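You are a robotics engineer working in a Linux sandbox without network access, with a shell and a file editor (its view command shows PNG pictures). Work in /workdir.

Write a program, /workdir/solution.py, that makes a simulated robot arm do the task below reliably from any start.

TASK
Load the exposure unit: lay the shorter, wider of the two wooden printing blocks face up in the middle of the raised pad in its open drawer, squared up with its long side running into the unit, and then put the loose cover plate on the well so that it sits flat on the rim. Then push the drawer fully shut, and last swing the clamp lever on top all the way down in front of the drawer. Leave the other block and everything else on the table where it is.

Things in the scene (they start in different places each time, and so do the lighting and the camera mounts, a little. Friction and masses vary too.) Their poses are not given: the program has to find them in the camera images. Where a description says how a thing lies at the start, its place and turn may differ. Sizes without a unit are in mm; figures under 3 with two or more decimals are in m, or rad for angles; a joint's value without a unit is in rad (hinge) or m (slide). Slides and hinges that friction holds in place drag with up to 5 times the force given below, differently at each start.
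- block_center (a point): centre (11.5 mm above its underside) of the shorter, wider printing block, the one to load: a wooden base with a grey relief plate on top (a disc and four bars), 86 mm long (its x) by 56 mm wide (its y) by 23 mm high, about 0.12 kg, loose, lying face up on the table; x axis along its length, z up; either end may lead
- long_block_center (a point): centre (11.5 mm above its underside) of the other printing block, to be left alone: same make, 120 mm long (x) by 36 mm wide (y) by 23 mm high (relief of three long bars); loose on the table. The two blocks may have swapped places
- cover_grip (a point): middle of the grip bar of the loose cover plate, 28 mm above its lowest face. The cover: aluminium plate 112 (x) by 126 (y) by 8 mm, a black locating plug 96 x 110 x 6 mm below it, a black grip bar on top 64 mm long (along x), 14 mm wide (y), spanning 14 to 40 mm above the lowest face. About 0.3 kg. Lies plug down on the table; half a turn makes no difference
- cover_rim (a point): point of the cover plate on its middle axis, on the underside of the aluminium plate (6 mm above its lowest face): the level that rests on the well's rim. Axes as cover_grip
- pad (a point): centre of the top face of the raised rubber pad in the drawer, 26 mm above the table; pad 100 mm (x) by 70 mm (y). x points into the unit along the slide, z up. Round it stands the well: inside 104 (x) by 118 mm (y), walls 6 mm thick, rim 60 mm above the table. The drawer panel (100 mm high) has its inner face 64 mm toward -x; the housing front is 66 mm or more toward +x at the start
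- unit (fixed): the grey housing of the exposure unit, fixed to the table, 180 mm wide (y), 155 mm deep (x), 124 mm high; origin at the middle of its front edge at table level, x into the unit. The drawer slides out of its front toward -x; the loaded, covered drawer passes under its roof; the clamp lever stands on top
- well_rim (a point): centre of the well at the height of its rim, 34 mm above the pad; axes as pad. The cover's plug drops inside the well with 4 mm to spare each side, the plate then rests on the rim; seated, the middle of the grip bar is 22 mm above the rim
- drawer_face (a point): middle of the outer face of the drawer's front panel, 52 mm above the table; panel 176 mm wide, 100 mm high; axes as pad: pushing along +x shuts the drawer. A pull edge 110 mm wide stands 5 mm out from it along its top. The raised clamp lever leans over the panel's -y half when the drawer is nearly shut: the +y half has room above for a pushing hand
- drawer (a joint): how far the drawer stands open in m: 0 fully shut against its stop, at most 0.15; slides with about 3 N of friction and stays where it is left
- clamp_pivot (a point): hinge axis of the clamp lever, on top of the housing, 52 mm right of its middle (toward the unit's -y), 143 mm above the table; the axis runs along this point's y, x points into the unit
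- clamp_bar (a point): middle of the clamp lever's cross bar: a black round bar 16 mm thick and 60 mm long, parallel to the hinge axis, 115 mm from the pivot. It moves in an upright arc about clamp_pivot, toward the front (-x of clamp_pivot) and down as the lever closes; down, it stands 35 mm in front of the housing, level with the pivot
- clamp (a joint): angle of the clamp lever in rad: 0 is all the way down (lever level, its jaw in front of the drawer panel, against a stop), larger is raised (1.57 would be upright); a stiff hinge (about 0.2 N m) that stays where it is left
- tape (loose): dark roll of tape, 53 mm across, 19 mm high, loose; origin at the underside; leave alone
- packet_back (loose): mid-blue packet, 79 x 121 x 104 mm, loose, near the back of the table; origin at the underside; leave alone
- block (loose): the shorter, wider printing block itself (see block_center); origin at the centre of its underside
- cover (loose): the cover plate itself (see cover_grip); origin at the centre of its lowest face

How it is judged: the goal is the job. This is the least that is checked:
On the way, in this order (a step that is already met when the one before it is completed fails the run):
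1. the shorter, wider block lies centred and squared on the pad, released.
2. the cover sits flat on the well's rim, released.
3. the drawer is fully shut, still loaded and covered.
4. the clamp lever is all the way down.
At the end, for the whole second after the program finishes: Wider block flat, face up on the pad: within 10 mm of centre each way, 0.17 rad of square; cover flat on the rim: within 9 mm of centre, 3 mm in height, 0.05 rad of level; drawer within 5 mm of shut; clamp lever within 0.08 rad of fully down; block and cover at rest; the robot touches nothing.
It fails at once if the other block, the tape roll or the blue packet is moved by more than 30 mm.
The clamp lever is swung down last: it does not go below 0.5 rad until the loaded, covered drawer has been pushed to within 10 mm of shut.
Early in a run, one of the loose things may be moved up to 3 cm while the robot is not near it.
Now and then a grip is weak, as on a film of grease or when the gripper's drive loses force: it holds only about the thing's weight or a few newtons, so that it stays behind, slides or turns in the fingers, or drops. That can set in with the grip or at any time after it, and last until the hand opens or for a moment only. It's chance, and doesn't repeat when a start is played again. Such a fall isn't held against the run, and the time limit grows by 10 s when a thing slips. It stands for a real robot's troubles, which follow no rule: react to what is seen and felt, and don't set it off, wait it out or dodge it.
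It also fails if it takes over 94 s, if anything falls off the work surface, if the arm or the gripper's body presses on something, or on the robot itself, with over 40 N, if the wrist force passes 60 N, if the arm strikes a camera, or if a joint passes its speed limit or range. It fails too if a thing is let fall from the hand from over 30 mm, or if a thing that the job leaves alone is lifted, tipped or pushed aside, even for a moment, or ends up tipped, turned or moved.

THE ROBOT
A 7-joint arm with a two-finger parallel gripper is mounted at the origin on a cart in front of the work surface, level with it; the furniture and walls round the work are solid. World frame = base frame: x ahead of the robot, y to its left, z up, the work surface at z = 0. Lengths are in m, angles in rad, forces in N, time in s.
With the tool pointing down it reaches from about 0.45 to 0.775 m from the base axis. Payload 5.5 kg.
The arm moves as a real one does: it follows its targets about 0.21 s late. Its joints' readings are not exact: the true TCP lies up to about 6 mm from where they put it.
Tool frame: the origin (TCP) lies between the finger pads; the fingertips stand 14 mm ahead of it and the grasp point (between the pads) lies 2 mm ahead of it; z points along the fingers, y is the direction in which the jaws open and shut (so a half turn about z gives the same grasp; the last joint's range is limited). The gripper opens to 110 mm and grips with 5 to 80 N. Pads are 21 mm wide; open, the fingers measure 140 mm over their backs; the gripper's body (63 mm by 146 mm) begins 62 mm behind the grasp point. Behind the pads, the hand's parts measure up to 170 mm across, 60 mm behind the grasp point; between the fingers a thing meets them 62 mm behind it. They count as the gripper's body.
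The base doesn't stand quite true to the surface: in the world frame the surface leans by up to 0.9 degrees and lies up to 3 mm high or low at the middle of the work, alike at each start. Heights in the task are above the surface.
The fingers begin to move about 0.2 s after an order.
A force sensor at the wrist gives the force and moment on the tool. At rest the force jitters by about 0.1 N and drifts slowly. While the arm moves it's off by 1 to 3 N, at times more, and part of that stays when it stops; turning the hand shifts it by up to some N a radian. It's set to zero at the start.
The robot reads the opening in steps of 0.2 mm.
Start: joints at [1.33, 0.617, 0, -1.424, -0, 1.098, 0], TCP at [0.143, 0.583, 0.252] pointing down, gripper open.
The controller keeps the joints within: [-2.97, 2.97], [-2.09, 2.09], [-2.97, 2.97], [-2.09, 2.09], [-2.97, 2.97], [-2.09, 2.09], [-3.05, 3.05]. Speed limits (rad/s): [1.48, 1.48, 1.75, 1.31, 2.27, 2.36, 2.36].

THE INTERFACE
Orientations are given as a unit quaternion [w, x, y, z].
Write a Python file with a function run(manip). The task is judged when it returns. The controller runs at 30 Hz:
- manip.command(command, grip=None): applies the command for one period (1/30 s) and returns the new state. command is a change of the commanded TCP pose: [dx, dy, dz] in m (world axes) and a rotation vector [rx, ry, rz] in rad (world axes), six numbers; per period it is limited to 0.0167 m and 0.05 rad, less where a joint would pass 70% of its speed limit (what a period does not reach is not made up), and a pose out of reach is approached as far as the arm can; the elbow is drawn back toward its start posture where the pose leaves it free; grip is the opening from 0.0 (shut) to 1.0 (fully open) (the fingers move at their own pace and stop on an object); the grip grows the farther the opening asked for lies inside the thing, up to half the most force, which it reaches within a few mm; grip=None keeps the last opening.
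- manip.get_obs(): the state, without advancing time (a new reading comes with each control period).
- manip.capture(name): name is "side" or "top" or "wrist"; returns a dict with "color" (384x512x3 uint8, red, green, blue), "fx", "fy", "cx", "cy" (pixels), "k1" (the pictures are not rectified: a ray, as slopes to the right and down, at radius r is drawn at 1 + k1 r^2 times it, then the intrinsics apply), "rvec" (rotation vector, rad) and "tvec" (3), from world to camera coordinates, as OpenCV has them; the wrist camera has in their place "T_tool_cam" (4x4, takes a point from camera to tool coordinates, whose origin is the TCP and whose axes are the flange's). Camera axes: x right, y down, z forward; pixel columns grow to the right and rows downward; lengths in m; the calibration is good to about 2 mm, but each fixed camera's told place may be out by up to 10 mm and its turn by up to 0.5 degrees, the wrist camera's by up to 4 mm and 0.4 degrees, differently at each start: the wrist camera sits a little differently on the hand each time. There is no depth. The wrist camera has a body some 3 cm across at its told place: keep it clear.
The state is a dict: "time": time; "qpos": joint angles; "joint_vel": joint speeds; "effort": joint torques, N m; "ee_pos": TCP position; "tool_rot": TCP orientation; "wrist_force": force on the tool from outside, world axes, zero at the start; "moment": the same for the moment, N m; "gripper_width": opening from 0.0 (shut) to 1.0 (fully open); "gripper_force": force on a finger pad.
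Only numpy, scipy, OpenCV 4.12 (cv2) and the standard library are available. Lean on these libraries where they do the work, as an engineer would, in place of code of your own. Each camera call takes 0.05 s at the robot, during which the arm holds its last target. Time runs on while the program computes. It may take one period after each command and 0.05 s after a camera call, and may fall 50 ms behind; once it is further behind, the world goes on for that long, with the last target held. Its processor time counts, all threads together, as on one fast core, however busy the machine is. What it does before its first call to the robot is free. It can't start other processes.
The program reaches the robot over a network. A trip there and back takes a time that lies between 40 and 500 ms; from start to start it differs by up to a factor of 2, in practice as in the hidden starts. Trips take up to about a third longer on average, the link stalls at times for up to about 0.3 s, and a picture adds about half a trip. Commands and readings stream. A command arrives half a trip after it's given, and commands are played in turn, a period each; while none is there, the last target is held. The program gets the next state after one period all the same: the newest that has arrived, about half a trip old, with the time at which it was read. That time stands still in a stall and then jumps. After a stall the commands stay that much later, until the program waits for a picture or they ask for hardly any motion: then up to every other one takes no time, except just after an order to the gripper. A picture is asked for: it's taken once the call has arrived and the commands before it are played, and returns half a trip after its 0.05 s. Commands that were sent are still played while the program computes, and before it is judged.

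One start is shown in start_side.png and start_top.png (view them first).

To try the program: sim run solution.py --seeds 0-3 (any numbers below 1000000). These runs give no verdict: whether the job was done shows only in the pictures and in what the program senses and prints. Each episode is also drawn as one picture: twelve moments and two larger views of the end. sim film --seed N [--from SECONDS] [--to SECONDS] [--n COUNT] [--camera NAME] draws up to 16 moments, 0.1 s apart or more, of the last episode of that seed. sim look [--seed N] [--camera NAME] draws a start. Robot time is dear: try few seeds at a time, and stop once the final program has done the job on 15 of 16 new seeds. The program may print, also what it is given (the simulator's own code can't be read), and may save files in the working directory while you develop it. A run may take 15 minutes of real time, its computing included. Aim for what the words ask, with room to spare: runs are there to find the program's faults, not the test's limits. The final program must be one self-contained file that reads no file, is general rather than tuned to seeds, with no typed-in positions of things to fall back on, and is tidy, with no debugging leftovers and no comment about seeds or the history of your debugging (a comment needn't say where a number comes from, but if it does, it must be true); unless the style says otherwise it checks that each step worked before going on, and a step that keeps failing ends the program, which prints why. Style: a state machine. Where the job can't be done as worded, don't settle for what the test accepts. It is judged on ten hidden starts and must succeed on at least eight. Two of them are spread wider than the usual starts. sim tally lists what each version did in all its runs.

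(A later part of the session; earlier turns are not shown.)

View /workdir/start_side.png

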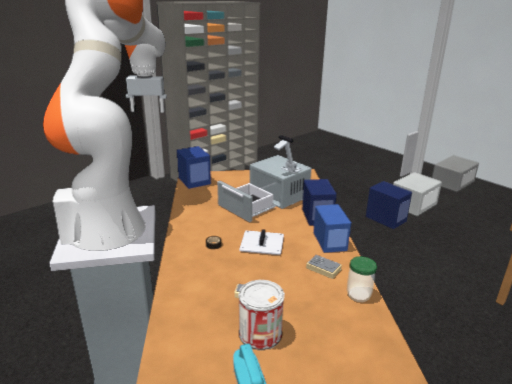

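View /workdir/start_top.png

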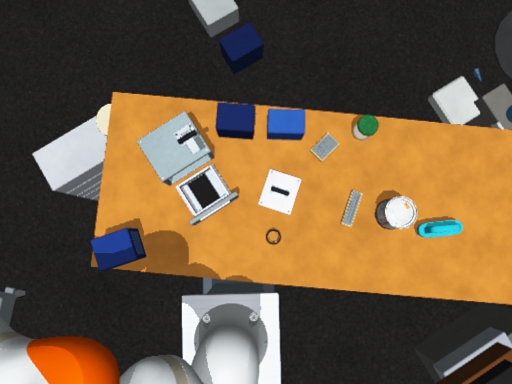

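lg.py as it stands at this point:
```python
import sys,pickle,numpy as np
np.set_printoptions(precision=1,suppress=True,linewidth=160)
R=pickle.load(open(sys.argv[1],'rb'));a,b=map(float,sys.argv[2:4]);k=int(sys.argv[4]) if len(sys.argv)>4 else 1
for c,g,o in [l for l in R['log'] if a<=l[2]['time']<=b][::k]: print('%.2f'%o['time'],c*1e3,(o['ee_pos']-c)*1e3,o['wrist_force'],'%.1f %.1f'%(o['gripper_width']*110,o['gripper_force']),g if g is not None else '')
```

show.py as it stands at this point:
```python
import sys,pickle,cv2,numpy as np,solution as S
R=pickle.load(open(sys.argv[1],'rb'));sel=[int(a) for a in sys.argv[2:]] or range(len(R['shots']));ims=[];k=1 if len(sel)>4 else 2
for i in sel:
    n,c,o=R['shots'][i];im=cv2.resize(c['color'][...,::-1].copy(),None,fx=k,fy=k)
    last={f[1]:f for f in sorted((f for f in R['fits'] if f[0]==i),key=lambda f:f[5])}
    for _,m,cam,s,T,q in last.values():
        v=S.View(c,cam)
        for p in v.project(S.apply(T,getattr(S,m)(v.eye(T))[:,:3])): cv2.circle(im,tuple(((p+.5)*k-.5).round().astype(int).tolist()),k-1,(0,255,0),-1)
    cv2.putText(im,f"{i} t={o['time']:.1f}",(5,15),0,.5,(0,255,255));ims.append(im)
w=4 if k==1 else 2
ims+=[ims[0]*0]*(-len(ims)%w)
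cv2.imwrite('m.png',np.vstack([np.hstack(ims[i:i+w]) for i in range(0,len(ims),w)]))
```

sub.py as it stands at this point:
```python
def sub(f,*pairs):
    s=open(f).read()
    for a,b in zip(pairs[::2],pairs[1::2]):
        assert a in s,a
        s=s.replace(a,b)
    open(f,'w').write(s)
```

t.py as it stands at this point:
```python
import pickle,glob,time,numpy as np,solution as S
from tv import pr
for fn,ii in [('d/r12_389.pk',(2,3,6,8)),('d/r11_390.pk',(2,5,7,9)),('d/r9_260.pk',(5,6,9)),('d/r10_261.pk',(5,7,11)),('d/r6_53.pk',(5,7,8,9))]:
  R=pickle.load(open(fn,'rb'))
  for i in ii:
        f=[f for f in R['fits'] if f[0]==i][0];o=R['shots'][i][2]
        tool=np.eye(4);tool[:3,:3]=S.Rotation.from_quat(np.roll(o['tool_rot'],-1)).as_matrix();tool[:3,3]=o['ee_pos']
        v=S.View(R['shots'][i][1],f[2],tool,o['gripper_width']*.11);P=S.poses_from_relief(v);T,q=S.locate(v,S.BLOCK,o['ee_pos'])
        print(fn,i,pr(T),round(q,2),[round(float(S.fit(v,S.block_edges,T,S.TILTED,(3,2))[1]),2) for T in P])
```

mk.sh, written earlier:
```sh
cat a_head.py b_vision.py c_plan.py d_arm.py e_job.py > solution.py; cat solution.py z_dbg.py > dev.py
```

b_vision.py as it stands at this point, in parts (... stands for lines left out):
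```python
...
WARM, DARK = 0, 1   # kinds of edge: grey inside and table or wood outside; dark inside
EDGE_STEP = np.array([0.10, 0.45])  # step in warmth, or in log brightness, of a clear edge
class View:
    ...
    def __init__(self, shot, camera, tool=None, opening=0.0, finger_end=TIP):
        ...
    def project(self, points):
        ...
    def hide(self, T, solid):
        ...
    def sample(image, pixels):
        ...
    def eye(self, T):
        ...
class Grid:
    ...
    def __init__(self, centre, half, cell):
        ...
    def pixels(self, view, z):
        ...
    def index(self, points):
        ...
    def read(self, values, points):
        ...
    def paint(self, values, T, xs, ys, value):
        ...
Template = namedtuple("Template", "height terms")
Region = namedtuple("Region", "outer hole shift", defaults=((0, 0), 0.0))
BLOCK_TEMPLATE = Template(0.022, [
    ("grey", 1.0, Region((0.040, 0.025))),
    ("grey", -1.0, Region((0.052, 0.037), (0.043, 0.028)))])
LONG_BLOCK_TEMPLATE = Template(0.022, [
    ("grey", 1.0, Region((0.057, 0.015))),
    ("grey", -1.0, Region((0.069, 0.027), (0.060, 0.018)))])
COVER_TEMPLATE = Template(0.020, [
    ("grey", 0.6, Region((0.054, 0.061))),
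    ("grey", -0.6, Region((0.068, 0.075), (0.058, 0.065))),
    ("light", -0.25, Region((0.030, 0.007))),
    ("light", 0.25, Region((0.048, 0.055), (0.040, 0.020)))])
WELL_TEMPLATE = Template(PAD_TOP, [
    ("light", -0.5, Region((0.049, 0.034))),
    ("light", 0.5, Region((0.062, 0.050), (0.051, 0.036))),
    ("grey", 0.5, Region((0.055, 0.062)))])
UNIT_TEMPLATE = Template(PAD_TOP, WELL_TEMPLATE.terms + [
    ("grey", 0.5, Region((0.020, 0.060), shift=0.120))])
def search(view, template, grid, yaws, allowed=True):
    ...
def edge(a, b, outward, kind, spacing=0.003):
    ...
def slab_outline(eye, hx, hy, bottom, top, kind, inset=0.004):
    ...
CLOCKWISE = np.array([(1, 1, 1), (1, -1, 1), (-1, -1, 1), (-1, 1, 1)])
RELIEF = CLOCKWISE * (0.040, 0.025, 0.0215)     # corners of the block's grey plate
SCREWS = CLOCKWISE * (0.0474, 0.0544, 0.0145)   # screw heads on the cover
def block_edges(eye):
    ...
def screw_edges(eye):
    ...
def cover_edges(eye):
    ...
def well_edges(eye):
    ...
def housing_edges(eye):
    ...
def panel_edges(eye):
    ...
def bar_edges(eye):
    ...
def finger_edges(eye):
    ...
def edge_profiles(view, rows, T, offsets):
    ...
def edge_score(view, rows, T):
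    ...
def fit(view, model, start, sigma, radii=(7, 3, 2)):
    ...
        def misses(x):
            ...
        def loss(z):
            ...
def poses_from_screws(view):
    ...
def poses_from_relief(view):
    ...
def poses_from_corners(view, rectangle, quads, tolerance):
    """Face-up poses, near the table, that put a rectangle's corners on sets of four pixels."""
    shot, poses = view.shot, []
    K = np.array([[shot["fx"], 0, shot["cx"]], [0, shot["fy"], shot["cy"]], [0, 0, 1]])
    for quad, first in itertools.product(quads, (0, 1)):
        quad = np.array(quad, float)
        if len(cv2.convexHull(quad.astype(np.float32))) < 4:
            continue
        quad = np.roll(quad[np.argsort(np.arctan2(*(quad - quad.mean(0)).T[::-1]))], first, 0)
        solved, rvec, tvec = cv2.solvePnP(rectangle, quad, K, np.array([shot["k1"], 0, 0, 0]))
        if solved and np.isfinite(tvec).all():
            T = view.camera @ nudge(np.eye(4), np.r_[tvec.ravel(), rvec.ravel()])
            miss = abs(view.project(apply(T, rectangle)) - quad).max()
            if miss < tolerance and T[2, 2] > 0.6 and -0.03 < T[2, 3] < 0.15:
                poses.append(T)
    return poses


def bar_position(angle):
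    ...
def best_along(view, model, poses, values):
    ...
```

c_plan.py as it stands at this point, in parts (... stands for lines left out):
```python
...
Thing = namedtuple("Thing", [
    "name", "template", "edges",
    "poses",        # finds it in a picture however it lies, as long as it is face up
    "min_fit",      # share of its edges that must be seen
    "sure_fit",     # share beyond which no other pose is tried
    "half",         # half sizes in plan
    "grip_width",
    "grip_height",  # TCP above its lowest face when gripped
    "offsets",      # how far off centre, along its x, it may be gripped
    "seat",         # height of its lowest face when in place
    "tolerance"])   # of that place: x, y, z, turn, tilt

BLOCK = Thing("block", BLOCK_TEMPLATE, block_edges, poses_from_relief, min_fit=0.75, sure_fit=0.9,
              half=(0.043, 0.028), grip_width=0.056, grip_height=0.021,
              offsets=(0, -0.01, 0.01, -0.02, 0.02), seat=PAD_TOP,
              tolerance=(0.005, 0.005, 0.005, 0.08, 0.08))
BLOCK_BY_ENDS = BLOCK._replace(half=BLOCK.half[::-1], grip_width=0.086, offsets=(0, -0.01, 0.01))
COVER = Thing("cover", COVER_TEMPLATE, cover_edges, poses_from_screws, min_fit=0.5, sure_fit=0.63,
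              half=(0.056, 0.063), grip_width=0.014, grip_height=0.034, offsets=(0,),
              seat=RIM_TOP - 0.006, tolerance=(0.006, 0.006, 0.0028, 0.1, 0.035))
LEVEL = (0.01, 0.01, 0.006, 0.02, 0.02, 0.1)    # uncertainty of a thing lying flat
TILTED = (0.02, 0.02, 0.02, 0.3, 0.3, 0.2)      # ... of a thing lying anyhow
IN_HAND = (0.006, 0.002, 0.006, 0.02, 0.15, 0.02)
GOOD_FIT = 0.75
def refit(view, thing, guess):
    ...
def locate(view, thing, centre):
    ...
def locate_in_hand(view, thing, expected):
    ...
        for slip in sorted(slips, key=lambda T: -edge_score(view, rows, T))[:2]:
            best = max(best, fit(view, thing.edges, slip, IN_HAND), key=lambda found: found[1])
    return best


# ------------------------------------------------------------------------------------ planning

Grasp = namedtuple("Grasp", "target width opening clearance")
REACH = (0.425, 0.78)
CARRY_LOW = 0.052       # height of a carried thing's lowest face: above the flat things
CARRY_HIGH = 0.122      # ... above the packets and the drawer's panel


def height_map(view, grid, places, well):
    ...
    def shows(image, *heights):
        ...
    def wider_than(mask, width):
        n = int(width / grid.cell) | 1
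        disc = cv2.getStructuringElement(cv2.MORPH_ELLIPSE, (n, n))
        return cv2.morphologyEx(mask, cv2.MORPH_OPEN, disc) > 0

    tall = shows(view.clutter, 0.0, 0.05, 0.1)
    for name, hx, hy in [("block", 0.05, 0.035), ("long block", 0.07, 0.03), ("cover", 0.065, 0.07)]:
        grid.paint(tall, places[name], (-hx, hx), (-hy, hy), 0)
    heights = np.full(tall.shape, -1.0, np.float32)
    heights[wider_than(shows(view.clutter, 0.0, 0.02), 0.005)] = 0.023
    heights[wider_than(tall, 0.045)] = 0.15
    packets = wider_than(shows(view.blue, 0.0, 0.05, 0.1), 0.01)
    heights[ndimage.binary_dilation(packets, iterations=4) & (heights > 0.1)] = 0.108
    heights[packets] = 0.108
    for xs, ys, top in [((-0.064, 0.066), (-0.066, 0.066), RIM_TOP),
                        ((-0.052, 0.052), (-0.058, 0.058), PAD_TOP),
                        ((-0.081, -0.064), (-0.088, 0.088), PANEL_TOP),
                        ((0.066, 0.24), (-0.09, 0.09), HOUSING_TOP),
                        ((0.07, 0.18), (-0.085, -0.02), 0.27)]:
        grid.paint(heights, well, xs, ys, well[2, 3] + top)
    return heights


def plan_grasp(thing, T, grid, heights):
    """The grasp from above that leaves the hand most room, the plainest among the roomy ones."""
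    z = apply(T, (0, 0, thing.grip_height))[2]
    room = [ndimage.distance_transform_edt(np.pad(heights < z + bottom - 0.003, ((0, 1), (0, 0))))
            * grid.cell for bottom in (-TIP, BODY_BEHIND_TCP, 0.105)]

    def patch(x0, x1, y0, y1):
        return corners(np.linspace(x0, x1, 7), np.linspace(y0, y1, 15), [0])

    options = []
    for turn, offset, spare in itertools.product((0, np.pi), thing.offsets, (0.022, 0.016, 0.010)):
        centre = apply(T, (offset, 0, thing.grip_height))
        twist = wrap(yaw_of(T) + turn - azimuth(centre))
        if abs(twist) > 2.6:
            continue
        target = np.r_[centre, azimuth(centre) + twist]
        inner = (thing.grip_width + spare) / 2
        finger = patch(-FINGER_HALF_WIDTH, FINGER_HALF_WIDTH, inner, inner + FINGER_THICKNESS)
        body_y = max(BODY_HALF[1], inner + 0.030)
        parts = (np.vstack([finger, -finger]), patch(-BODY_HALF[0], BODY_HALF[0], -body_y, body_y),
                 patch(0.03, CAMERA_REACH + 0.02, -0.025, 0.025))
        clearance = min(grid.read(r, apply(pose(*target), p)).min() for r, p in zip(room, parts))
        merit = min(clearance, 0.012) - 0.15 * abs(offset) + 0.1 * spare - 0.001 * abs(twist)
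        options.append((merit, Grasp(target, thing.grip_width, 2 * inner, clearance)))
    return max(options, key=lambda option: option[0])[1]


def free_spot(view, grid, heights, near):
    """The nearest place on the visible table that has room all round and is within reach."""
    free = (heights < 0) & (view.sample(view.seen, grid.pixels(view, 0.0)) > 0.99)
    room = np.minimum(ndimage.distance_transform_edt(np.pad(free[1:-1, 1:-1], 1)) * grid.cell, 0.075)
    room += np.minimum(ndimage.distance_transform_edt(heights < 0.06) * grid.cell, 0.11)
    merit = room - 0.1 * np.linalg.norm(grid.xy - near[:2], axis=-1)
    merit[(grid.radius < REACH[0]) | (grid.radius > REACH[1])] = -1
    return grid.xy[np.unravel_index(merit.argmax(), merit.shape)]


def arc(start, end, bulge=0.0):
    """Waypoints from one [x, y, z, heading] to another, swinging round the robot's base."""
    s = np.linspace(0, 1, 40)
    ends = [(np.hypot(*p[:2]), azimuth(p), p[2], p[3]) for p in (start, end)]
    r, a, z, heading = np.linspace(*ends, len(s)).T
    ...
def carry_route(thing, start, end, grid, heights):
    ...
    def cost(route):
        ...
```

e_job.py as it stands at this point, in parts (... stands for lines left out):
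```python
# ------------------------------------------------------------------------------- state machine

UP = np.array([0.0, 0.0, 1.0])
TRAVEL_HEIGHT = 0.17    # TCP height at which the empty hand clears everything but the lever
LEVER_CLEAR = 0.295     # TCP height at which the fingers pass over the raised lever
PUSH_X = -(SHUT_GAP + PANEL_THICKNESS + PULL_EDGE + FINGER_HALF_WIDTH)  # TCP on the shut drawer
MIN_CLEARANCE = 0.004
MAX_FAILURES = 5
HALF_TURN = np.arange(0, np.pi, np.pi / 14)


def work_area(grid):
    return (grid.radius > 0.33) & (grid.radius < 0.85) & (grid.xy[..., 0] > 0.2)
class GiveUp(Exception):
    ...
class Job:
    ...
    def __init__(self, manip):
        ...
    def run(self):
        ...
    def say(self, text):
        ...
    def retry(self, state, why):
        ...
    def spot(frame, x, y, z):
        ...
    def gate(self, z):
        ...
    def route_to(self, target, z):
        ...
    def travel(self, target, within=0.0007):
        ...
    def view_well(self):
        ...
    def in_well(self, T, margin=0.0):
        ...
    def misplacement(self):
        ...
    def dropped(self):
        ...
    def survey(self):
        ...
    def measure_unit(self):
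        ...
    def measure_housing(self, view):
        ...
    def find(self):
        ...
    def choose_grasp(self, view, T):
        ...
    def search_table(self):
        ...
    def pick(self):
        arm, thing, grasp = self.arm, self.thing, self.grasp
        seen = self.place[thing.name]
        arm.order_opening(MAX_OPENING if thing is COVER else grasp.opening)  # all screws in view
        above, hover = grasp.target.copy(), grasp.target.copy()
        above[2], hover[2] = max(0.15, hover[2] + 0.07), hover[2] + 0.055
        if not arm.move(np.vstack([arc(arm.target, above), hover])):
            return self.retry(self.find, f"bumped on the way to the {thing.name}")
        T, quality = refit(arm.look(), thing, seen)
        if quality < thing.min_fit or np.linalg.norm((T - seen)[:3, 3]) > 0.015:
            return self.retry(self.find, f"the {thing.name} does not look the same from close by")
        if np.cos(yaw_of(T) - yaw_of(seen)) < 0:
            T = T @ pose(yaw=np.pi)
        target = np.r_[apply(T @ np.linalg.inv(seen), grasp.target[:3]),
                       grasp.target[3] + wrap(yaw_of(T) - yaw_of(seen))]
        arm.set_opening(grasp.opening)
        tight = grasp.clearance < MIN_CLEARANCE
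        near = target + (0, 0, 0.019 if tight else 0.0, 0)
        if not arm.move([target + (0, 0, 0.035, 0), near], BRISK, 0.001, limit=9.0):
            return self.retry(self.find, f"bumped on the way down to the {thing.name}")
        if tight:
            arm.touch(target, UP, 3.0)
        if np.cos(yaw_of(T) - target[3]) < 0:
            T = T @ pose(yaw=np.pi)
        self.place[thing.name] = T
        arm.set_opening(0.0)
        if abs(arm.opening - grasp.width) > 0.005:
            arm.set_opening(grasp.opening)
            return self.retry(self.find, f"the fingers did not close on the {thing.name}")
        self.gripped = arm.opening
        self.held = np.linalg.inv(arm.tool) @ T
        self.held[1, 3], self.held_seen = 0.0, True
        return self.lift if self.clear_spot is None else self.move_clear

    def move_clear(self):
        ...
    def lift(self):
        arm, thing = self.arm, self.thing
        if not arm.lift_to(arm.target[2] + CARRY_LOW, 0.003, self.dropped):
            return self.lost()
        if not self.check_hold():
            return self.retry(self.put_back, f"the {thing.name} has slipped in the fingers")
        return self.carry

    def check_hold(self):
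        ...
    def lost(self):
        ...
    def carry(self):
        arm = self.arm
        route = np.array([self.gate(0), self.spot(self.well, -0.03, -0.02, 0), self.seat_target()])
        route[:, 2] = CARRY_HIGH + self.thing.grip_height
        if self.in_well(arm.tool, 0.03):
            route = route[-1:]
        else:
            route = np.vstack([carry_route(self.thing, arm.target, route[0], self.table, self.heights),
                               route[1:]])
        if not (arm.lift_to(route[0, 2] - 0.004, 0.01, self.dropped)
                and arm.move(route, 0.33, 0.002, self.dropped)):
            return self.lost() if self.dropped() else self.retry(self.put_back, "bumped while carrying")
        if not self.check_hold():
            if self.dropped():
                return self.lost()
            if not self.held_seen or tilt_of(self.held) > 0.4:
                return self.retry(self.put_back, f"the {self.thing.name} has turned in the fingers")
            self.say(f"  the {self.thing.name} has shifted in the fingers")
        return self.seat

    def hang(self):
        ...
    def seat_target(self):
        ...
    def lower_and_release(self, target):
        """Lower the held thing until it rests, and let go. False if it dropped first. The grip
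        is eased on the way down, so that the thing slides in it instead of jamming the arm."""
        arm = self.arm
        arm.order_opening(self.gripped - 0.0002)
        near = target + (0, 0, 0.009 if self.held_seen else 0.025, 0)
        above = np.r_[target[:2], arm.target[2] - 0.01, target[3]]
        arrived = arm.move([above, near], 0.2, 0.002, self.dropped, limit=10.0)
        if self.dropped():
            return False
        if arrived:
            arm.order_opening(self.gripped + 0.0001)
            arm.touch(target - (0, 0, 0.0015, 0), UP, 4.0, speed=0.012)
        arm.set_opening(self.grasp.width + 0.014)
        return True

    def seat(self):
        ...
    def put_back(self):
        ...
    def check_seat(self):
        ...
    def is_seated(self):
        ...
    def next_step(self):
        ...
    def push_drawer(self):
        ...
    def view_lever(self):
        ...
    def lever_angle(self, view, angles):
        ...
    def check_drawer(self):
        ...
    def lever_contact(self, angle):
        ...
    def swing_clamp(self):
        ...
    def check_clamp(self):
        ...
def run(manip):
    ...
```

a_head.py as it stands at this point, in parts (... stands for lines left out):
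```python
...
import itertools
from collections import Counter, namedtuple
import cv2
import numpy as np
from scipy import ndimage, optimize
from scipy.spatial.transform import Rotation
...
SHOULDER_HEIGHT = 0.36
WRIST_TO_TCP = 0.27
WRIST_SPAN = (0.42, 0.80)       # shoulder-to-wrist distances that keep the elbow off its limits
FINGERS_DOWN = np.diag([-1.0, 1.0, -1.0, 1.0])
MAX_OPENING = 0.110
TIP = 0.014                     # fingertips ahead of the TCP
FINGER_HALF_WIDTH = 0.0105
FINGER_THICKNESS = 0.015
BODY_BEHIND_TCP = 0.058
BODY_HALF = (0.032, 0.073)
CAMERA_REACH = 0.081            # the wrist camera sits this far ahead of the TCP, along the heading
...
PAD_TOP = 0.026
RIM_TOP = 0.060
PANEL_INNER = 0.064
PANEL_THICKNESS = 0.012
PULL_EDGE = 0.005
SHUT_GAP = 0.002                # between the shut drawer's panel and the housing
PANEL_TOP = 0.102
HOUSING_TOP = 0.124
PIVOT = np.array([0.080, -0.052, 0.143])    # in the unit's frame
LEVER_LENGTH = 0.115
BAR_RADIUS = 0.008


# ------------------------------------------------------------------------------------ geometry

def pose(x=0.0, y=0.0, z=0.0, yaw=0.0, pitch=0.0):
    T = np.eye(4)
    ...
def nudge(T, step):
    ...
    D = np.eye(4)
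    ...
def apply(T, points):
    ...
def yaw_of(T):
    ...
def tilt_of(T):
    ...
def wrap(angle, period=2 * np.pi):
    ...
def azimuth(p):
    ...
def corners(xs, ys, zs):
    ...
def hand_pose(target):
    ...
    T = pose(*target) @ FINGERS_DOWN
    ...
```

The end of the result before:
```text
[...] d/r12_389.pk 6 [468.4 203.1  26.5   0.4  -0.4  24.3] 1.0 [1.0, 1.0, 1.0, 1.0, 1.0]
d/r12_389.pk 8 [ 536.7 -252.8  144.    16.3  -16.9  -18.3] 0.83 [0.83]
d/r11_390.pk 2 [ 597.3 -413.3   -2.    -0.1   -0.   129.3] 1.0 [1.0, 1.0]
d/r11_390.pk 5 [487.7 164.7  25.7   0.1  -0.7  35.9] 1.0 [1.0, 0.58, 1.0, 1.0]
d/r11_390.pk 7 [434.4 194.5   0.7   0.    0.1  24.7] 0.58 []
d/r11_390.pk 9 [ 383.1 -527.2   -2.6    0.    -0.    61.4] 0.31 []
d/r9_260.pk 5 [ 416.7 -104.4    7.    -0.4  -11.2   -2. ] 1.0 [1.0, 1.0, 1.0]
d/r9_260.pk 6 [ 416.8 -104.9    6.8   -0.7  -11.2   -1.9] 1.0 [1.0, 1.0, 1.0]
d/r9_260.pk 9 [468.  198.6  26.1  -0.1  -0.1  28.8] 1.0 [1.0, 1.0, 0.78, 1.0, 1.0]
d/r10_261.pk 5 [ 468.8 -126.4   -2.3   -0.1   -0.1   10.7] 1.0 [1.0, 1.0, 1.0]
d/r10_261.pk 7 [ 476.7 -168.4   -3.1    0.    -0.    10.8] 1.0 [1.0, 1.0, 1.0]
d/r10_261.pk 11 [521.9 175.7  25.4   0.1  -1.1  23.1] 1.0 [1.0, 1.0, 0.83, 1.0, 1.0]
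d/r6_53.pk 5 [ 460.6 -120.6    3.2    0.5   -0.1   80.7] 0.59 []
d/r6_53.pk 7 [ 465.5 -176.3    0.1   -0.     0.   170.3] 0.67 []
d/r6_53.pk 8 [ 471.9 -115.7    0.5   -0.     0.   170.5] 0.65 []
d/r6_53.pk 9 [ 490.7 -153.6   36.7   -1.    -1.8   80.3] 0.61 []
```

```bash
cd /workdir; sed -i 's/-0.03 < T\[2, 3\] < 0.15/-0.03 < T[2, 3] < 0.09/' b_vision.py; sed -i 's/min_fit=0.75, sure_fit=0.9/min_fit=0.85, sure_fit=0.92/' c_plan.py; sh mk.sh; sim run dev.py --seeds 5 | grep -v "^ *along"
```

```text
seed 5: stopped at 23.22 s: the force at the wrist passed 60 N (23.22 s, 0.46 s of it while the program computed)
  peaks (forces smoothed over 0.04 s; joint_speed as a share of its limit): {'wrist_N': 71.24, 'joint_speed': 0.53}
  printed:
    [  0.0 s] survey
    [  0.1 s] measure_unit
          fit 1 finger_edges [-3.6, -0.3, 2.3, 0.0, 0.0, 0.0] 0.99
          fit 1 well_edges [494.0, 162.8, 0.8, -0.0, -0.4, 25.2] 1.0
    [  2.9 s] find
          fit 2 block_edges [597.3, -413.3, -2.0, -0.1, 0.0, 129.2] 1.0
          grasp [ 0.597 -0.413  0.019 -0.886] 0.078 0.057
    [  5.5 s] pick
          fit 3 block_edges [597.8, -411.0, -3.1, 0.1, 0.3, 129.3] 1.0
    [  8.6 s] lift
          fit 4 block_edges [597.6, -410.7, 49.1, 0.0, -0.3, -50.7] 0.95
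    [  9.7 s] carry
    INJECT ['block', 'well', 0.11] 12.9917
    [ 14.2 s]   the block has dropped out of the fingers
    [ 14.2 s] find
          fit 5 block_edges [432.2, 59.9, -0.3, -0.0, 0.0, 121.9] 0.16
          fit 5 block_edges [446.0, 53.5, 17.2, -21.3, 31.4, 148.4] 0.28
          fit 5 block_edges [487.5, 164.9, 25.6, 0.3, -0.9, 35.5] 1.0
          fit 5 block_edges [492.1, 162.2, 35.4, -13.8, 2.7, 35.7] 0.71
          fit 5 block_edges [487.5, 164.8, 25.7, 0.1, -0.8, 35.5] 1.0
          fit 5 block_edges [487.9, 164.9, 26.5, -0.0, -1.6, 35.5] 1.0
    [ 15.6 s]   block off by [-4.8  4.6 -1.1] mm, turn and tilt [0.18  0.009] rad
          grasp [0.487 0.165 0.047 0.62 ] 0.066 0.006
    [ 15.6 s] pick
          fit 6 block_edges [487.0, 165.1, 25.6, -0.0, -0.9, 35.5] 0.99
    [ 18.6 s] lift
    [ 19.5 s]   the block has dropped out of the fingers
    [ 19.5 s] find
          fit 7 block_edges [434.0, 59.2, 2.0, 0.1, 0.1, 122.5] 0.21
          fit 7 block_edges [440.3, 66.7, 23.9, 17.1, 11.9, 132.6] 0.16
          fit 7 block_edges [485.0, 170.5, 25.8, 0.1, -0.6, 35.8] 1.0
          fit 7 block_edges [485.0, 170.6, 25.8, 0.2, -0.6, 35.8] 1.0
          fit 7 block_edges [485.1, 170.5, 26.1, -0.1, 0.0, 35.8] 0.92
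    [ 21.2 s]   block off by [-4.7 10.9 -1. ] mm, turn and tilt [0.185 0.005] rad
          grasp [0.485 0.17  0.047 0.625] 0.078 0.0
          grasp [ 0.485  0.17   0.047 -0.946] 0.10799999999999998 0.0
    [ 21.2 s] pick
          fit 8 block_edges [484.4, 170.8, 25.6, -0.1, -0.9, 35.9] 0.99
    /workdir/d/r13_510.pk
seed 5 drawn, picture: /workdir/pics/film_16_5.png
1 run
```

```bash
cd /workdir; python3 lg.py d/r13_510.pk 18 19.6 1; echo; python3 lg.py d/r13_510.pk 22.3 23.3 1; python3 show.py d/r13_510.pk 6 8
```

View /workdir/m.png

```text
18.01 [486.7 164.9  46.6] [0.  0.  1.6] [ 0.6 -0.2 -0.1] 66.1 0.0 
18.02 [486.7 164.9  46.6] [-0.   0.   1.4] [0.8 0.  0.1] 66.1 0.0 
18.07 [486.7 164.9  46.6] [-0.  -0.   0.9] [ 0.6 -0.4 -0.2] 66.1 0.0 
18.11 [486.7 164.9  46.6] [0.  0.  0.7] [ 0.8 -0.3 -0. ] 66.1 0.0 0.0
18.14 [486.7 164.9  46.6] [-0.   0.   0.5] [ 0.5 -0.4  0.2] 66.1 0.0 
18.18 [486.7 164.9  46.6] [0.  0.  0.4] [ 0.2 -0.2  0.1] 66.1 0.0 
18.21 [486.7 164.9  46.6] [ 0.  -0.   0.3] [ 0.3 -0.4  0. ] 66.1 0.0 
18.24 [486.7 164.9  46.6] [-0.  -0.   0.2] [ 0.2 -0.2  0.2] 66.1 0.0 
18.27 [486.7 164.9  46.6] [-0.   0.   0.2] [ 0.3 -0.3 -0. ] 66.1 0.0 
18.30 [486.7 164.9  46.6] [0.  0.  0.1] [ 0.2 -0.4  0.1] 66.1 0.0 
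18.34 [486.7 164.9  46.6] [0.  0.  0.1] [ 0.3 -0.4  0.2] 66.1 0.0 
18.38 [486.7 164.9  46.6] [0.  0.  0.1] [ 0.3 -0.1  0.1] 61.2 0.0 
18.41 [486.7 164.9  46.6] [0.  0.  0.1] [-0.  -0.4  1.2] 55.5 40.0 
18.44 [486.7 164.9  46.6] [0.  0.  0.1] [-0.1 -0.3  1.7] 55.5 40.0 
18.48 [486.7 164.9  46.6] [ 0.  -0.   0.1] [-0.1 -0.5  2.1] 55.5 40.0 
18.51 [486.7 164.9  46.6] [0.  0.  0.1] [-0.3 -0.6  2.2] 55.5 40.0 
18.54 [486.7 164.9  46.6] [0. 0. 0.] [-0.3 -0.4  2.4] 55.5 40.0 
18.57 [486.7 164.9  46.6] [0.  0.  0.1] [-0.4 -0.5  2.7] 55.5 40.0 
18.61 [486.7 164.9  47.9] [ 0.   0.  -1.3] [ 0.4 -0.3  0.6] 55.7 16.9 
18.64 [486.7 164.9  50.6] [ 0.  0. -4.] [ 0.5 -0.3  0.6] 55.7 5.6 
18.68 [486.7 164.9  54.6] [ 0. -0. -8.] [ 0.4 -0.2  0.5] 55.7 3.6 
18.71 [486.7 164.9  59.9] [  0.   -0.  -13.3] [ 0.6 -0.2 -0.5] 55.7 3.3 
18.73 [486.7 164.9  66.6] [ -0.   -0.  -19.8] [ 0.6 -0.5 -0.8] 55.7 3.2 
18.77 [486.7 164.9  74.6] [ -0.   -0.  -27.1] [ 0.9 -0.7 -1.2] 55.7 3.2 
18.81 [486.7 164.9  82.6] [ -0.1  -0.  -34. ] [ 0.9 -0.5 -1.7] 55.7 3.2 
18.84 [486.7 164.9  89.1] [ -0.1  -0.1 -38.7] [ 0.7 -0.3 -2.2] 55.7 3.2 
18.88 [486.7 164.9  94.1] [ -0.1  -0.1 -41. ] [-0.  -0.4 -2. ] 55.7 3.2 
18.91 [486.7 164.9  97.6] [ -0.1  -0.1 -40.8] [-0.1  0.1 -2. ] 55.7 3.2 
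18.94 [486.7 164.9  98.6] [ -0.   -0.  -37.4] [ 1.6 -0.3 -2. ] 53.2 0.0 
18.98 [486.7 164.9  98.6] [  0.1  -0.  -32.4] [ 1.6 -1.  -0.9] 43.7 0.3 
19.01 [486.7 164.9  98.6] [  0.2  -0.  -27.3] [ 0.1  0.3 -0.1] 21.7 0.0 0.6363636363636365
19.04 [486.7 164.9  98.6] [  0.3   0.  -22.2] [0.2 0.2 0.6] 10.8 0.0 
19.07 [486.7 164.9  98.6] [  0.4   0.1 -17.7] [0.4 0.4 1.1] 5.3 0.0 
19.11 [486.7 164.9  98.6] [  0.4   0.1 -13.9] [ 0.8 -0.1  0.8] 2.7 0.0 
19.14 [486.7 164.9  98.6] [  0.4   0.1 -10.8] [ 0.4 -0.   1.3] 1.3 0.0 
19.17 [486.7 164.9  98.6] [ 0.4  0.1 -8.8] [-0.1 -0.3  0.9] 0.8 0.0 
19.21 [486.7 164.9  98.6] [ 0.3  0.1 -6.3] [ 0.5 -0.2  0.7] 0.4 0.0 
19.24 [486.7 164.9  98.6] [ 0.3  0.1 -4.8] [ 0.8 -0.   0.6] 0.4 0.0 
19.27 [486.7 164.9  98.6] [ 0.2  0.  -3.6] [ 0.4 -0.3  0.8] 5.3 0.0 
19.31 [486.7 164.9  98.6] [ 0.2  0.  -2.8] [ 0.7 -0.3  0.3] 14.6 0.0 
19.34 [486.7 164.9  98.6] [ 0.2  0.  -2.1] [ 0.5 -0.4 -0.1] 26.4 0.0 
19.38 [486.7 164.9  98.6] [ 0.1  0.  -1.6] [ 0.8  0.  -0. ] 39.0 0.0 
19.40 [486.7 164.9  98.6] [ 0.1  0.  -1.3] [ 0.4 -0.2  0.2] 49.2 0.0 
19.44 [486.7 164.9  98.6] [ 0.1  0.  -0.9] [ 0.6 -0.3  0.2] 61.4 0.0 
19.47 [486.7 164.9  98.6] [ 0.1 -0.  -0.7] [ 0.5 -0.   0.1] 64.8 0.0 
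19.51 [486.7 164.9  98.6] [ 0.   0.  -0.5] [ 0.5 -0.4 -0.2] 68.0 0.0 
19.54 [486.7 164.9  98.6] [ 0.   0.  -0.4] [ 0.7 -0.4 -0. ] 69.0 0.0 
19.57 [486.7 164.9  98.6] [ 0.   0.  -0.3] [ 0.7 -0.2 -0. ] 69.4 0.0 1.0

22.32 [484.8 170.4 101.8] [-0.4 -0.3  3. ] [ 0.5  0.1 -0.4] 78.1 0.0 
22.35 [484.8 170.4 101.8] [-0.3 -0.2  2.3] [0.6 0.  0.1] 78.1 0.0 
22.38 [484.8 170.4 101.8] [-0.2 -0.2  1.7] [0.6 0.1 0. ] 78.1 0.0 
22.42 [484.8 170.4 101.8] [-0.2 -0.1  1.3] [ 0.6 -0.2  0.2] 78.1 0.0 
22.44 [484.8 170.4 101.8] [-0.1 -0.1  1.1] [ 0.5 -0.3  0.2] 78.1 0.0 
22.48 [484.8 170.4 101.8] [-0.1 -0.1  0.7] [ 0.3 -0.2  0.1] 78.1 0.0 
22.52 [484.8 170.4 101.8] [-0.1 -0.1  0.5] [ 0.4 -0.5 -0.1] 78.1 0.0 
22.69 [484.8 170.4 101.8] [-0.  -0.   0.1] [ 0.2 -0.2  0.1] 78.1 0.0 0.7090909090909091
22.73 [484.8 170.4 100.5] [ 0.1 -0.   1.4] [ 0.3 -0.1  0.3] 78.1 0.0 
22.75 [484.7 170.4  97.8] [ 0.2 -0.   4.1] [ 0.4 -0.1  0.1] 78.1 0.0 
22.79 [484.6 170.5  93.8] [ 0.3 -0.1  8.1] [ 0.3 -0.2  0.2] 78.1 0.0 
22.82 [484.4 170.6  88.8] [ 0.5 -0.2 13. ] [ 0.4 -0.1  0.6] 78.1 0.0 
22.86 [484.2 170.6  83.8] [ 0.7 -0.2 17.6] [0.5 0.  0.8] 78.1 0.0 
22.89 [484.1 170.7  78.8] [ 0.8 -0.3 21.9] [0.3 0.2 1. ] 78.1 0.0 
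22.93 [484.1 170.7  73.8] [ 0.8 -0.2 25.7] [ 0.1 -0.2  1.3] 78.1 0.0 
22.96 [484.1 170.7  69.1] [ 0.8 -0.2 28.7] [0.2 0.5 1.2] 78.1 0.0 
22.99 [484.1 170.7  66.1] [ 0.7 -0.1 29.4] [0.5 0.4 1.1] 78.1 0.0 
23.02 [484.1 170.7  65.6] [ 0.7 -0.1 27.8] [ 0.7 -0.1  0.8] 78.1 0.0 
23.02 [484.1 170.7  65.6] [ 0.7 -0.1 27.8] [ 0.7 -0.1  0.8] 78.1 0.0 
23.02 [484.1 170.7  65.6] [ 0.7 -0.1 27.8] [ 0.7 -0.1  0.8] 78.1 0.0 
23.12 [484.1 170.7  65.6] [ 0.4 -0.  17.3] [ 0.4 -0.3 -0.1] 78.1 0.0 
23.16 [484.1 170.7  65.6] [ 0.3 -0.  13.1] [-0.6  0.  -1.2] 78.1 0.0 
23.19 [484.1 170.7  65.6] [ 0.2 -0.  10.4] [0.2 0.2 1.9] 78.1 2.2
```

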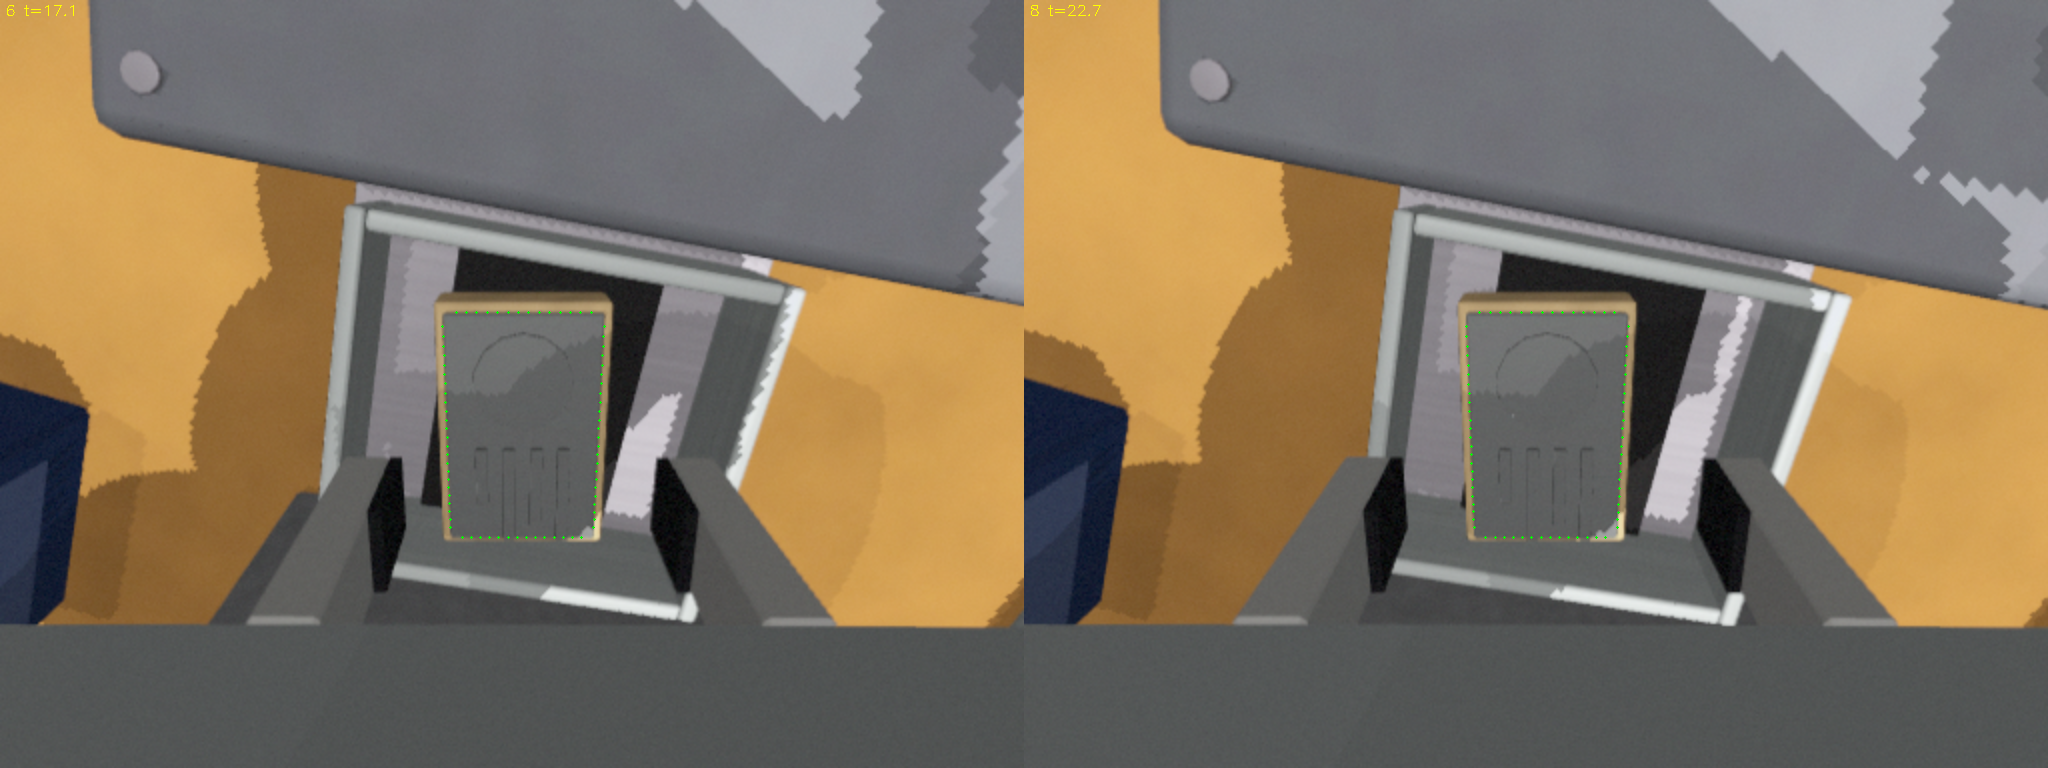

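```bash
cd /workdir; python3 - <<'E'
from sub import sub
s=open('c_plan.py').read()
a=s.index('def plan_grasp');b=s.index('def free_spot')
s=s[:a]+'''def plan_grasp(thing, T, grid, heights):
    """The grasp from above that leaves the hand most room, the plainest among the roomy ones."""
    def distance_to(mask):
        mask = np.pad(mask[1:], ((1, 0), (0, 0)), constant_values=True)
        return np.maximum(ndimage.distance_transform_edt(~mask) - 0.5, 0) * grid.cell

    def patch(x0, x1, y0, y1):
        return corners(np.linspace(x0, x1, 7), np.linspace(y0, y1, 15), [0])

    z = apply(T, (0, 0, thing.grip_height))[2]
    bottoms = (-TIP, BODY_BEHIND_TCP, 0.105)    # of fingers, body and camera, above the TCP
    blocked = [heights > z + bottom - 0.003 for bottom in bottoms]
    room = [distance_to(mask) - distance_to(~mask) for mask in blocked]
    nearby = ndimage.maximum_filter(heights, 5)
    jaws = [(0.022, 0), (0.016, 0), (0.010, 0), (0.010, -0.003), (0.010, 0.003)]  # spare, shift
    options = []
    for turn, offset, (spare, shift) in itertools.product((0, np.pi), thing.offsets, jaws):
        centre = apply(T, (offset, shift, thing.grip_height))
        twist = wrap(yaw_of(T) + turn - azimuth(centre))
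        if abs(twist) > 2.6:
            continue
        target = np.r_[centre, azimuth(centre) + twist]
        inner = (thing.grip_width + spare) / 2
        finger = patch(-FINGER_HALF_WIDTH, FINGER_HALF_WIDTH, inner, inner + FINGER_THICKNESS)
        body_y = max(BODY_HALF[1], inner + 0.030)
        parts = [apply(pose(*target), part) for part in (
            np.vstack([finger, -finger]), patch(-BODY_HALF[0], BODY_HALF[0], -body_y, body_y),
            patch(0.03, CAMERA_REACH + 0.02, -0.025, 0.025))]
        clearance = min(grid.read(r, part).min() for r, part in zip(room, parts))
        safe = max(grid.read(nearby, part).max() - bottom for bottom, part in zip(bottoms, parts))
        merit = (min(clearance, 0.012) + 0.1 * spare
                 - 0.15 * abs(offset) - 0.3 * abs(shift) - 0.001 * abs(twist))
        options.append((merit, Grasp(target, thing.grip_width, 2 * inner, clearance, safe + 0.003)))
    return max(options, key=lambda option: option[0])[1]


'''+s[b:]
s=s.replace('Grasp = namedtuple("Grasp", "target width opening clearance")','# clearance: room round the hand at the target; safe_height: TCP height above all it could meet.\nGrasp = namedtuple("Grasp", "target width opening clearance safe_height")')
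open('c_plan.py','w').write(s)
sub('e_job.py','MIN_CLEARANCE = 0.004','MIN_CLEARANCE = 0.003\nFIRM_GRIP = 25.0        # N on a pad; a sound grip gives 40',
'''        near = target + (0, 0, 0.019 if tight else 0.0, 0)
        if not arm.move([target + (0, 0, 0.035, 0), near], BRISK''','''        near = target + (0, 0, max(0.0, grasp.safe_height - target[2]) if tight else 0.0, 0)
        if not arm.move([np.r_[target[:2], hover[2] - 0.01, target[3]], near], BRISK''',
'''        above[2], hover[2] = max(0.15, hover[2] + 0.07), hover[2] + 0.055
''','''        hover[2] += 0.055
        if grasp.clearance < MIN_CLEARANCE:
            hover[2] = max(hover[2], grasp.safe_height + 0.01)
        above[2] = max(0.15, hover[2] + 0.015)
''','''        if not self.check_hold():
            return self.retry(self.put_back, f"the {thing.name} has slipped in the fingers")
''','''        if not self.check_hold() or arm.obs["gripper_force"] < FIRM_GRIP:
            if self.dropped():
                return self.lost()
            return self.retry(self.put_back, f"the grip on the {thing.name} is not sound")
''','''        arm.order_opening(self.gripped - 0.0002)
''','''        if arm.obs["gripper_force"] > FIRM_GRIP:
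            arm.order_opening(self.gripped - 0.0002)
''','''np.r_[target[:2], arm.target[2] - 0.01, target[3]]''','''np.r_[target[:2], max(arm.target[2] - 0.01, near[2]), target[3]]''')
E
cat > t.py <<'E'
import pickle,numpy as np,solution as S
R=pickle.load(open('d/r13_510.pk','rb'));well=[f for f in R['fits'] if f[1]=='well_edges'][0][4]
for i in(5,7):
  f=max((f for f in R['fits'] if f[0]==i),key=lambda f:f[5]);T=f[4];g=S.Grid(T[:2,3],.18,.002);h=R['H'][1 if i==5 else 2]
  print(S.plan_grasp(S.BLOCK,T,g,h))
E
sh mk.sh; python3 t.py;  sim run dev.py --seeds 5 | grep -v "^ *along"
```

```text
Grasp(target=array([0.48906451, 0.16217877, 0.04663002, 0.61960844]), width=0.056, opening=0.066, clearance=np.float64(0.007664293669144985), safe_height=np.float32(0.043798745))
Grasp(target=array([0.47849347, 0.16209754, 0.04670146, 0.62493519]), width=0.056, opening=0.066, clearance=np.float64(0.0023337883872451056), safe_height=np.float32(0.07779875))
seed 5: ran (90.88 s, 0.73 s of it while the program computed)
  peaks (forces smoothed over 0.04 s; joint_speed as a share of its limit): {'wrist_N': 25.95, 'joint_speed': 0.54}
  printed:
    [  0.0 s] survey
    [  0.1 s] measure_unit
          fit 1 finger_edges [-3.6, -0.3, 2.3, 0.0, 0.0, 0.0] 0.99
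          fit 1 well_edges [494.0, 162.7, 0.8, -0.0, -0.4, 25.2] 1.0
    [  2.9 s] find
          fit 2 block_edges [597.4, -413.2, -2.5, -0.1, -0.0, 129.3] 1.0
          grasp [ 0.597 -0.413  0.019 -0.884] 0.078 0.055
    [  5.4 s] pick
          fit 3 block_edges [597.9, -410.9, -2.9, -0.0, -0.0, 129.3] 1.0
    [  8.6 s] lift
          fit 4 block_edges [597.6, -410.6, 49.1, 0.1, -0.1, -50.7] 0.95
    [  9.7 s] carry
    INJECT ['block', 'well', 0.11] 12.9917
    [ 14.2 s]   the block has dropped out of the fingers
    [ 14.2 s] find
          fit 5 block_edges [432.1, 59.7, -0.7, -0.1, -0.0, 121.8] 0.17
          fit 5 block_edges [443.2, 51.4, 14.7, -30.7, 26.9, 144.7] 0.32
          fit 5 block_edges [487.2, 167.0, 25.7, 0.2, -0.6, 37.5] 1.0
          fit 5 block_edges [495.4, 170.2, 51.9, 3.5, -13.2, 35.9] 0.62
          fit 5 block_edges [487.2, 167.0, 25.7, 0.1, -0.6, 37.5] 1.0
          fit 5 block_edges [487.5, 167.0, 26.3, -0.1, -1.4, 37.4] 1.0
    [ 15.6 s]   block off by [-4.1  6.7 -1. ] mm, turn and tilt [0.214 0.006] rad
          grasp [0.489 0.164 0.047 0.654] 0.066 0.005
    [ 15.6 s] pick
          fit 6 block_edges [486.6, 167.2, 25.4, 0.0, -0.8, 37.5] 0.97
    [ 18.6 s] lift
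          fit 7 block_edges [488.1, 164.6, 77.1, 0.1, -0.5, 37.4] 0.95
    [ 19.4 s] carry
          fit 8 block_edges [493.8, 162.7, 122.4, 0.2, -0.5, 25.4] 0.95
    [ 20.9 s] seat
    [ 23.9 s] check_seat
          fit 9 block_edges [494.8, 162.1, 25.7, -0.0, -0.5, 25.1] 1.0
          fit 9 well_edges [493.8, 162.8, 0.6, -0.1, -0.5, 25.2] 1.0
    [ 25.9 s]   block off by [ 0.8 -1.1 -0.9] mm, turn and tilt [-0.001  0.001] rad
    [ 25.9 s] find
          fit 10 cover_edges [505.7, -142.2, -0.6, -0.2, 0.1, 104.2] 1.0
          grasp [ 0.506 -0.142  0.033 -1.323] 0.036 0.1
    [ 27.7 s] pick
          fit 11 cover_edges [505.9, -140.7, -0.7, -0.2, 0.1, 104.3] 1.0
    [ 31.9 s] lift
          fit 12 cover_edges [505.5, -140.3, 50.4, 0.1, -0.2, -75.8] 0.74
    [ 32.8 s] carry
    INJECT ['cover', 'well', 0.11] 35.2167
    [ 36.5 s]   the cover has dropped out of the fingers
    [ 36.5 s] find
          fit 13 cover_edges [483.0, 151.2, 0.0, 0.0, 0.0, 35.4] 0.0
          fit 13 cover_edges [483.0, 151.2, 0.0, 0.0, 0.0, 35.4] 0.0
          fit 13 cover_edges [492.3, 156.6, 57.4, -3.7, 0.6, 25.6] 0.67
    [ 37.8 s]   cover off by [-3.6 -5.1  2.8] mm, turn and tilt [0.006 0.067] rad
          grasp [0.49  0.161 0.091 0.446] 0.024 -0.005
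    [ 37.8 s] pick
          fit 14 cover_edges [492.0, 156.9, 57.4, -3.8, 0.5, 25.6] 0.66
    [ 67.5 s] lift
          fit 15 cover_edges [489.6, 161.4, 108.6, -1.8, 0.4, 25.6] 0.66
    [ 68.5 s] carry
          fit 16 cover_edges [493.2, 162.5, 122.0, -0.9, 0.6, 25.1] 0.66
    [ 69.2 s] seat
    [ 72.2 s] check_seat
          fit 17 cover_edges [492.0, 161.6, 54.5, 0.1, -0.5, 24.1] 0.71
    [ 73.9 s]   cover off by [-1.7 -0.4 -0.1] mm, turn and tilt [-0.02   0.002] rad
    [ 73.9 s] push_drawer
    [ 79.0 s]   stop felt: True, 1.1 mm short
    [ 79.5 s] check_drawer
    [ 81.6 s]   drawer open by -1 mm
    [ 81.6 s]   lever at 1.29 rad
    [ 81.6 s] swing_clamp
    [ 87.7 s]   stop felt: True, -0.1 mm short
    [ 87.7 s] check_clamp
    [ 89.4 s]   lever at -0.00 rad
    [ 89.4 s] done
    /workdir/d/r14_595.pk
seed 5 drawn, picture: /workdir/pics/film_17_5.png
1 run
```

```bash
cd /workdir; cat > t.py <<'E'
import pickle,glob,numpy as np
for f in sorted(glob.glob('d/r*.pk')):
  R=pickle.load(open(f,'rb'));e=[x for x in R['fits'] if x[1]=='finger_edges'][0][4][:3,3];print(f,((R['shots'][1][1]['T_tool_cam'][:3,3]-e)*1e3).round(1))
E
python3 t.py
```

```text
d/r0_692.pk [ -82.2    5.8 -121.8]
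d/r10_261.pk [ -79.6    4.6 -126. ]
d/r11_390.pk [ -77.3    5.4 -125. ]
d/r12_389.pk [ -79.8    4.6 -121.4]
d/r13_510.pk [ -77.3    5.4 -125. ]
d/r14_595.pk [ -77.3    5.4 -125. ]
d/r1_730.pk [ -82.2    5.8 -121.8]
d/r2_804.pk [ -82.2    5.8 -121.8]
d/r3_935.pk [ -81.8    1.8 -122.4]
d/r4_937.pk [ -82.9    5.  -123.8]
d/r5_936.pk [ -79.8    4.6 -121.4]
d/r6_53.pk [ -79.8    4.6 -121.4]
d/r7_158.pk [ -79.6    4.6 -126. ]
d/r8_157.pk [ -79.8    4.6 -121.4]
d/r9_260.pk [ -79.8    4.6 -121.4]
```

```bash
cd /workdir; python3 - <<'E'
from sub import sub
sub('c_plan.py','((0.07, 0.18), (-0.085, -0.02), 0.27)]','((0.07, 0.18), (-0.083, -0.022), LEVER_TOP)]','CAMERA_REACH + 0.02, -0.025, 0.025','CAMERA_REACH + 0.02, -0.014, 0.024',
'''        safe = max(grid.read(nearby, part).max() - bottom for bottom, part in zip(bottoms, parts))
''','''        safe = max(grid.read(nearby, part).max() - bottom for bottom, part in zip(bottoms[:2], parts))
''','TCP height above all it could meet','TCP height that clears it all')
sub('a_head.py','LEVER_LENGTH','LEVER_TOP = 0.27\nLEVER_LENGTH')
sub('e_job.py','MIN_CLEARANCE = 0.003','MIN_CLEARANCE = 0.002','self.well, -0.03, -0.02, 0)','self.well, -0.035, -0.005, 0)')
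E
echo '[]' > cfg.json; sh mk.sh;  sim run dev.py --seeds 42,44,15,14,41 > o.txt; grep -v "^ *along\|^ *fit\|\] [a-z_]*$" o.txt; grep "  fit" o.txt | awk '{print $3,$NF}' | sort -k1,1 -k2n | awk '{a[$1]=a[$1]" "$2}END{for(k in a)print k,a[k]}'; grep along o.txt | awk '{a[$3]=a[$3]" "$5}END{for(k in a)print k,a[k]}'
```

```text
seed 42: ran (61.3 s, 0.66 s of it while the program computed)
  peaks (forces smoothed over 0.04 s; joint_speed as a share of its limit): {'wrist_N': 29.15, 'joint_speed': 0.58}
  printed:
          grasp [ 0.599 -0.304  0.019  0.115] 0.078 0.016
          grasp [ 0.484 -0.13   0.034 -0.315] 0.036 0.125
    [ 26.2 s]   the grip on the cover is not sound
          grasp [ 0.485 -0.131  0.034 -0.312] 0.036 0.126
    [ 48.5 s]   stop felt: True, 0.8 mm short
    [ 51.3 s]   drawer open by -2 mm
    [ 51.3 s]   lever at 1.50 rad
    [ 58.0 s]   stop felt: True, -0.7 mm short
    [ 59.9 s]   lever at -0.01 rad
    /workdir/d/r17_654.pk
seed 44: ran (49.54 s, 0.61 s of it while the program computed)
  peaks (forces smoothed over 0.04 s; joint_speed as a share of its limit): {'wrist_N': 25.47, 'joint_speed': 0.56}
  printed:
          grasp [ 0.481 -0.326  0.018  0.009] 0.066 0.004
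          grasp [ 0.447 -0.078  0.034 -0.589] 0.036 0.077
    [ 38.1 s]   stop felt: True, 0.8 mm short
    [ 40.7 s]   drawer open by 1 mm
    [ 40.7 s]   lever at 1.43 rad
    [ 46.5 s]   stop felt: True, 1.1 mm short
    [ 48.1 s]   lever at 0.05 rad
    /workdir/d/r15_655.pk
seed 15: ran (51.36 s, 0.47 s of it while the program computed)
  peaks (forces smoothed over 0.04 s; joint_speed as a share of its limit): {'wrist_N': 31.8, 'joint_speed': 0.54}
  printed:
          grasp [ 0.437 -0.339  0.018 -1.168] 0.078 0.032
          grasp [ 0.562 -0.227  0.033 -1.423] 0.036 0.042
    [ 40.0 s]   stop felt: True, 1.3 mm short
    [ 42.6 s]   drawer open by 1 mm
    [ 42.6 s]   lever at 1.17 rad
    [ 48.2 s]   stop felt: True, 0.9 mm short
    [ 49.9 s]   lever at 0.06 rad
    /workdir/d/r16_656.pk
seed 14: ran (57.52 s, 0.63 s of it while the program computed)
  peaks (forces smoothed over 0.04 s; joint_speed as a share of its limit): {'wrist_N': 24.0, 'joint_speed': 0.57}
  printed:
          grasp [ 0.468 -0.248  0.019 -1.346] 0.078 0.101
          grasp [ 0.41  -0.035  0.034 -0.914] 0.036 0.033
    [ 25.5 s]   the cover has dropped out of the fingers
          grasp [ 0.41  -0.034  0.034 -0.911] 0.036 0.042
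    [ 45.7 s]   stop felt: True, 1.5 mm short
    [ 48.3 s]   drawer open by 0 mm
    [ 48.3 s]   lever at 1.33 rad
    [ 54.3 s]   stop felt: True, 0.2 mm short
    [ 56.1 s]   lever at 0.02 rad
    /workdir/d/r18_659.pk
seed 41: ran (51.9 s, 0.57 s of it while the program computed)
  peaks (forces smoothed over 0.04 s; joint_speed as a share of its limit): {'wrist_N': 21.7, 'joint_speed': 0.58}
  printed:
          grasp [ 0.395 -0.234  0.018  0.918] 0.078 0.067
          grasp [ 0.525 -0.146  0.033 -1.815] 0.036 0.1
    [ 40.5 s]   stop felt: True, 0.2 mm short
    [ 43.0 s]   drawer open by 0 mm
    [ 43.0 s]   lever at 1.26 rad
    [ 48.7 s]   stop felt: True, 0.8 mm short
    [ 50.5 s]   lever at 0.02 rad
    /workdir/d/r19_697.pk
seed 14 drawn, picture: /workdir/pics/film_22_14.png
seed 15 drawn, picture: /workdir/pics/film_22_15.png
seed 41 drawn, picture: /workdir/pics/film_22_41.png
seed 42 drawn, picture: /workdir/pics/film_22_42.png
seed 44 drawn, picture: /workdir/pics/film_22_44.png
5 run
cover_edges  0.68 0.73 0.76 0.77 0.77 0.77 0.82 0.86 0.89 0.89 0.9 0.92 0.98 0.98 0.99 0.99 0.99 0.99 0.99 1.0 1.0 1.0 1.0 1.0 1.0 1.0 1.0 1.0 1.0 1.0
block_edges  0.97 0.98 0.98 0.98 0.98 0.98 0.98 1.0 1.0 1.0 1.0 1.0 1.0 1.0 1.0 1.0 1.0 1.0 1.0 1.0 1.0 1.0 1.0 1.0 1.0
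finger_edges  0.84 0.93 0.94 0.96 1.0
well_edges  0.89 0.99 1.0 1.0 1.0 1.0 1.0 1.0 1.0 1.0
bar_edges  0.67 0.58 0.84 0.69 0.74 0.54 0.69 0.51 0.76 0.69
housing_edges  0.55 0.52 0.68 0.71 0.74 0.68 0.67 0.65 0.79 0.69
panel_edges  0.79 0.75 0.75 0.72 0.82
```

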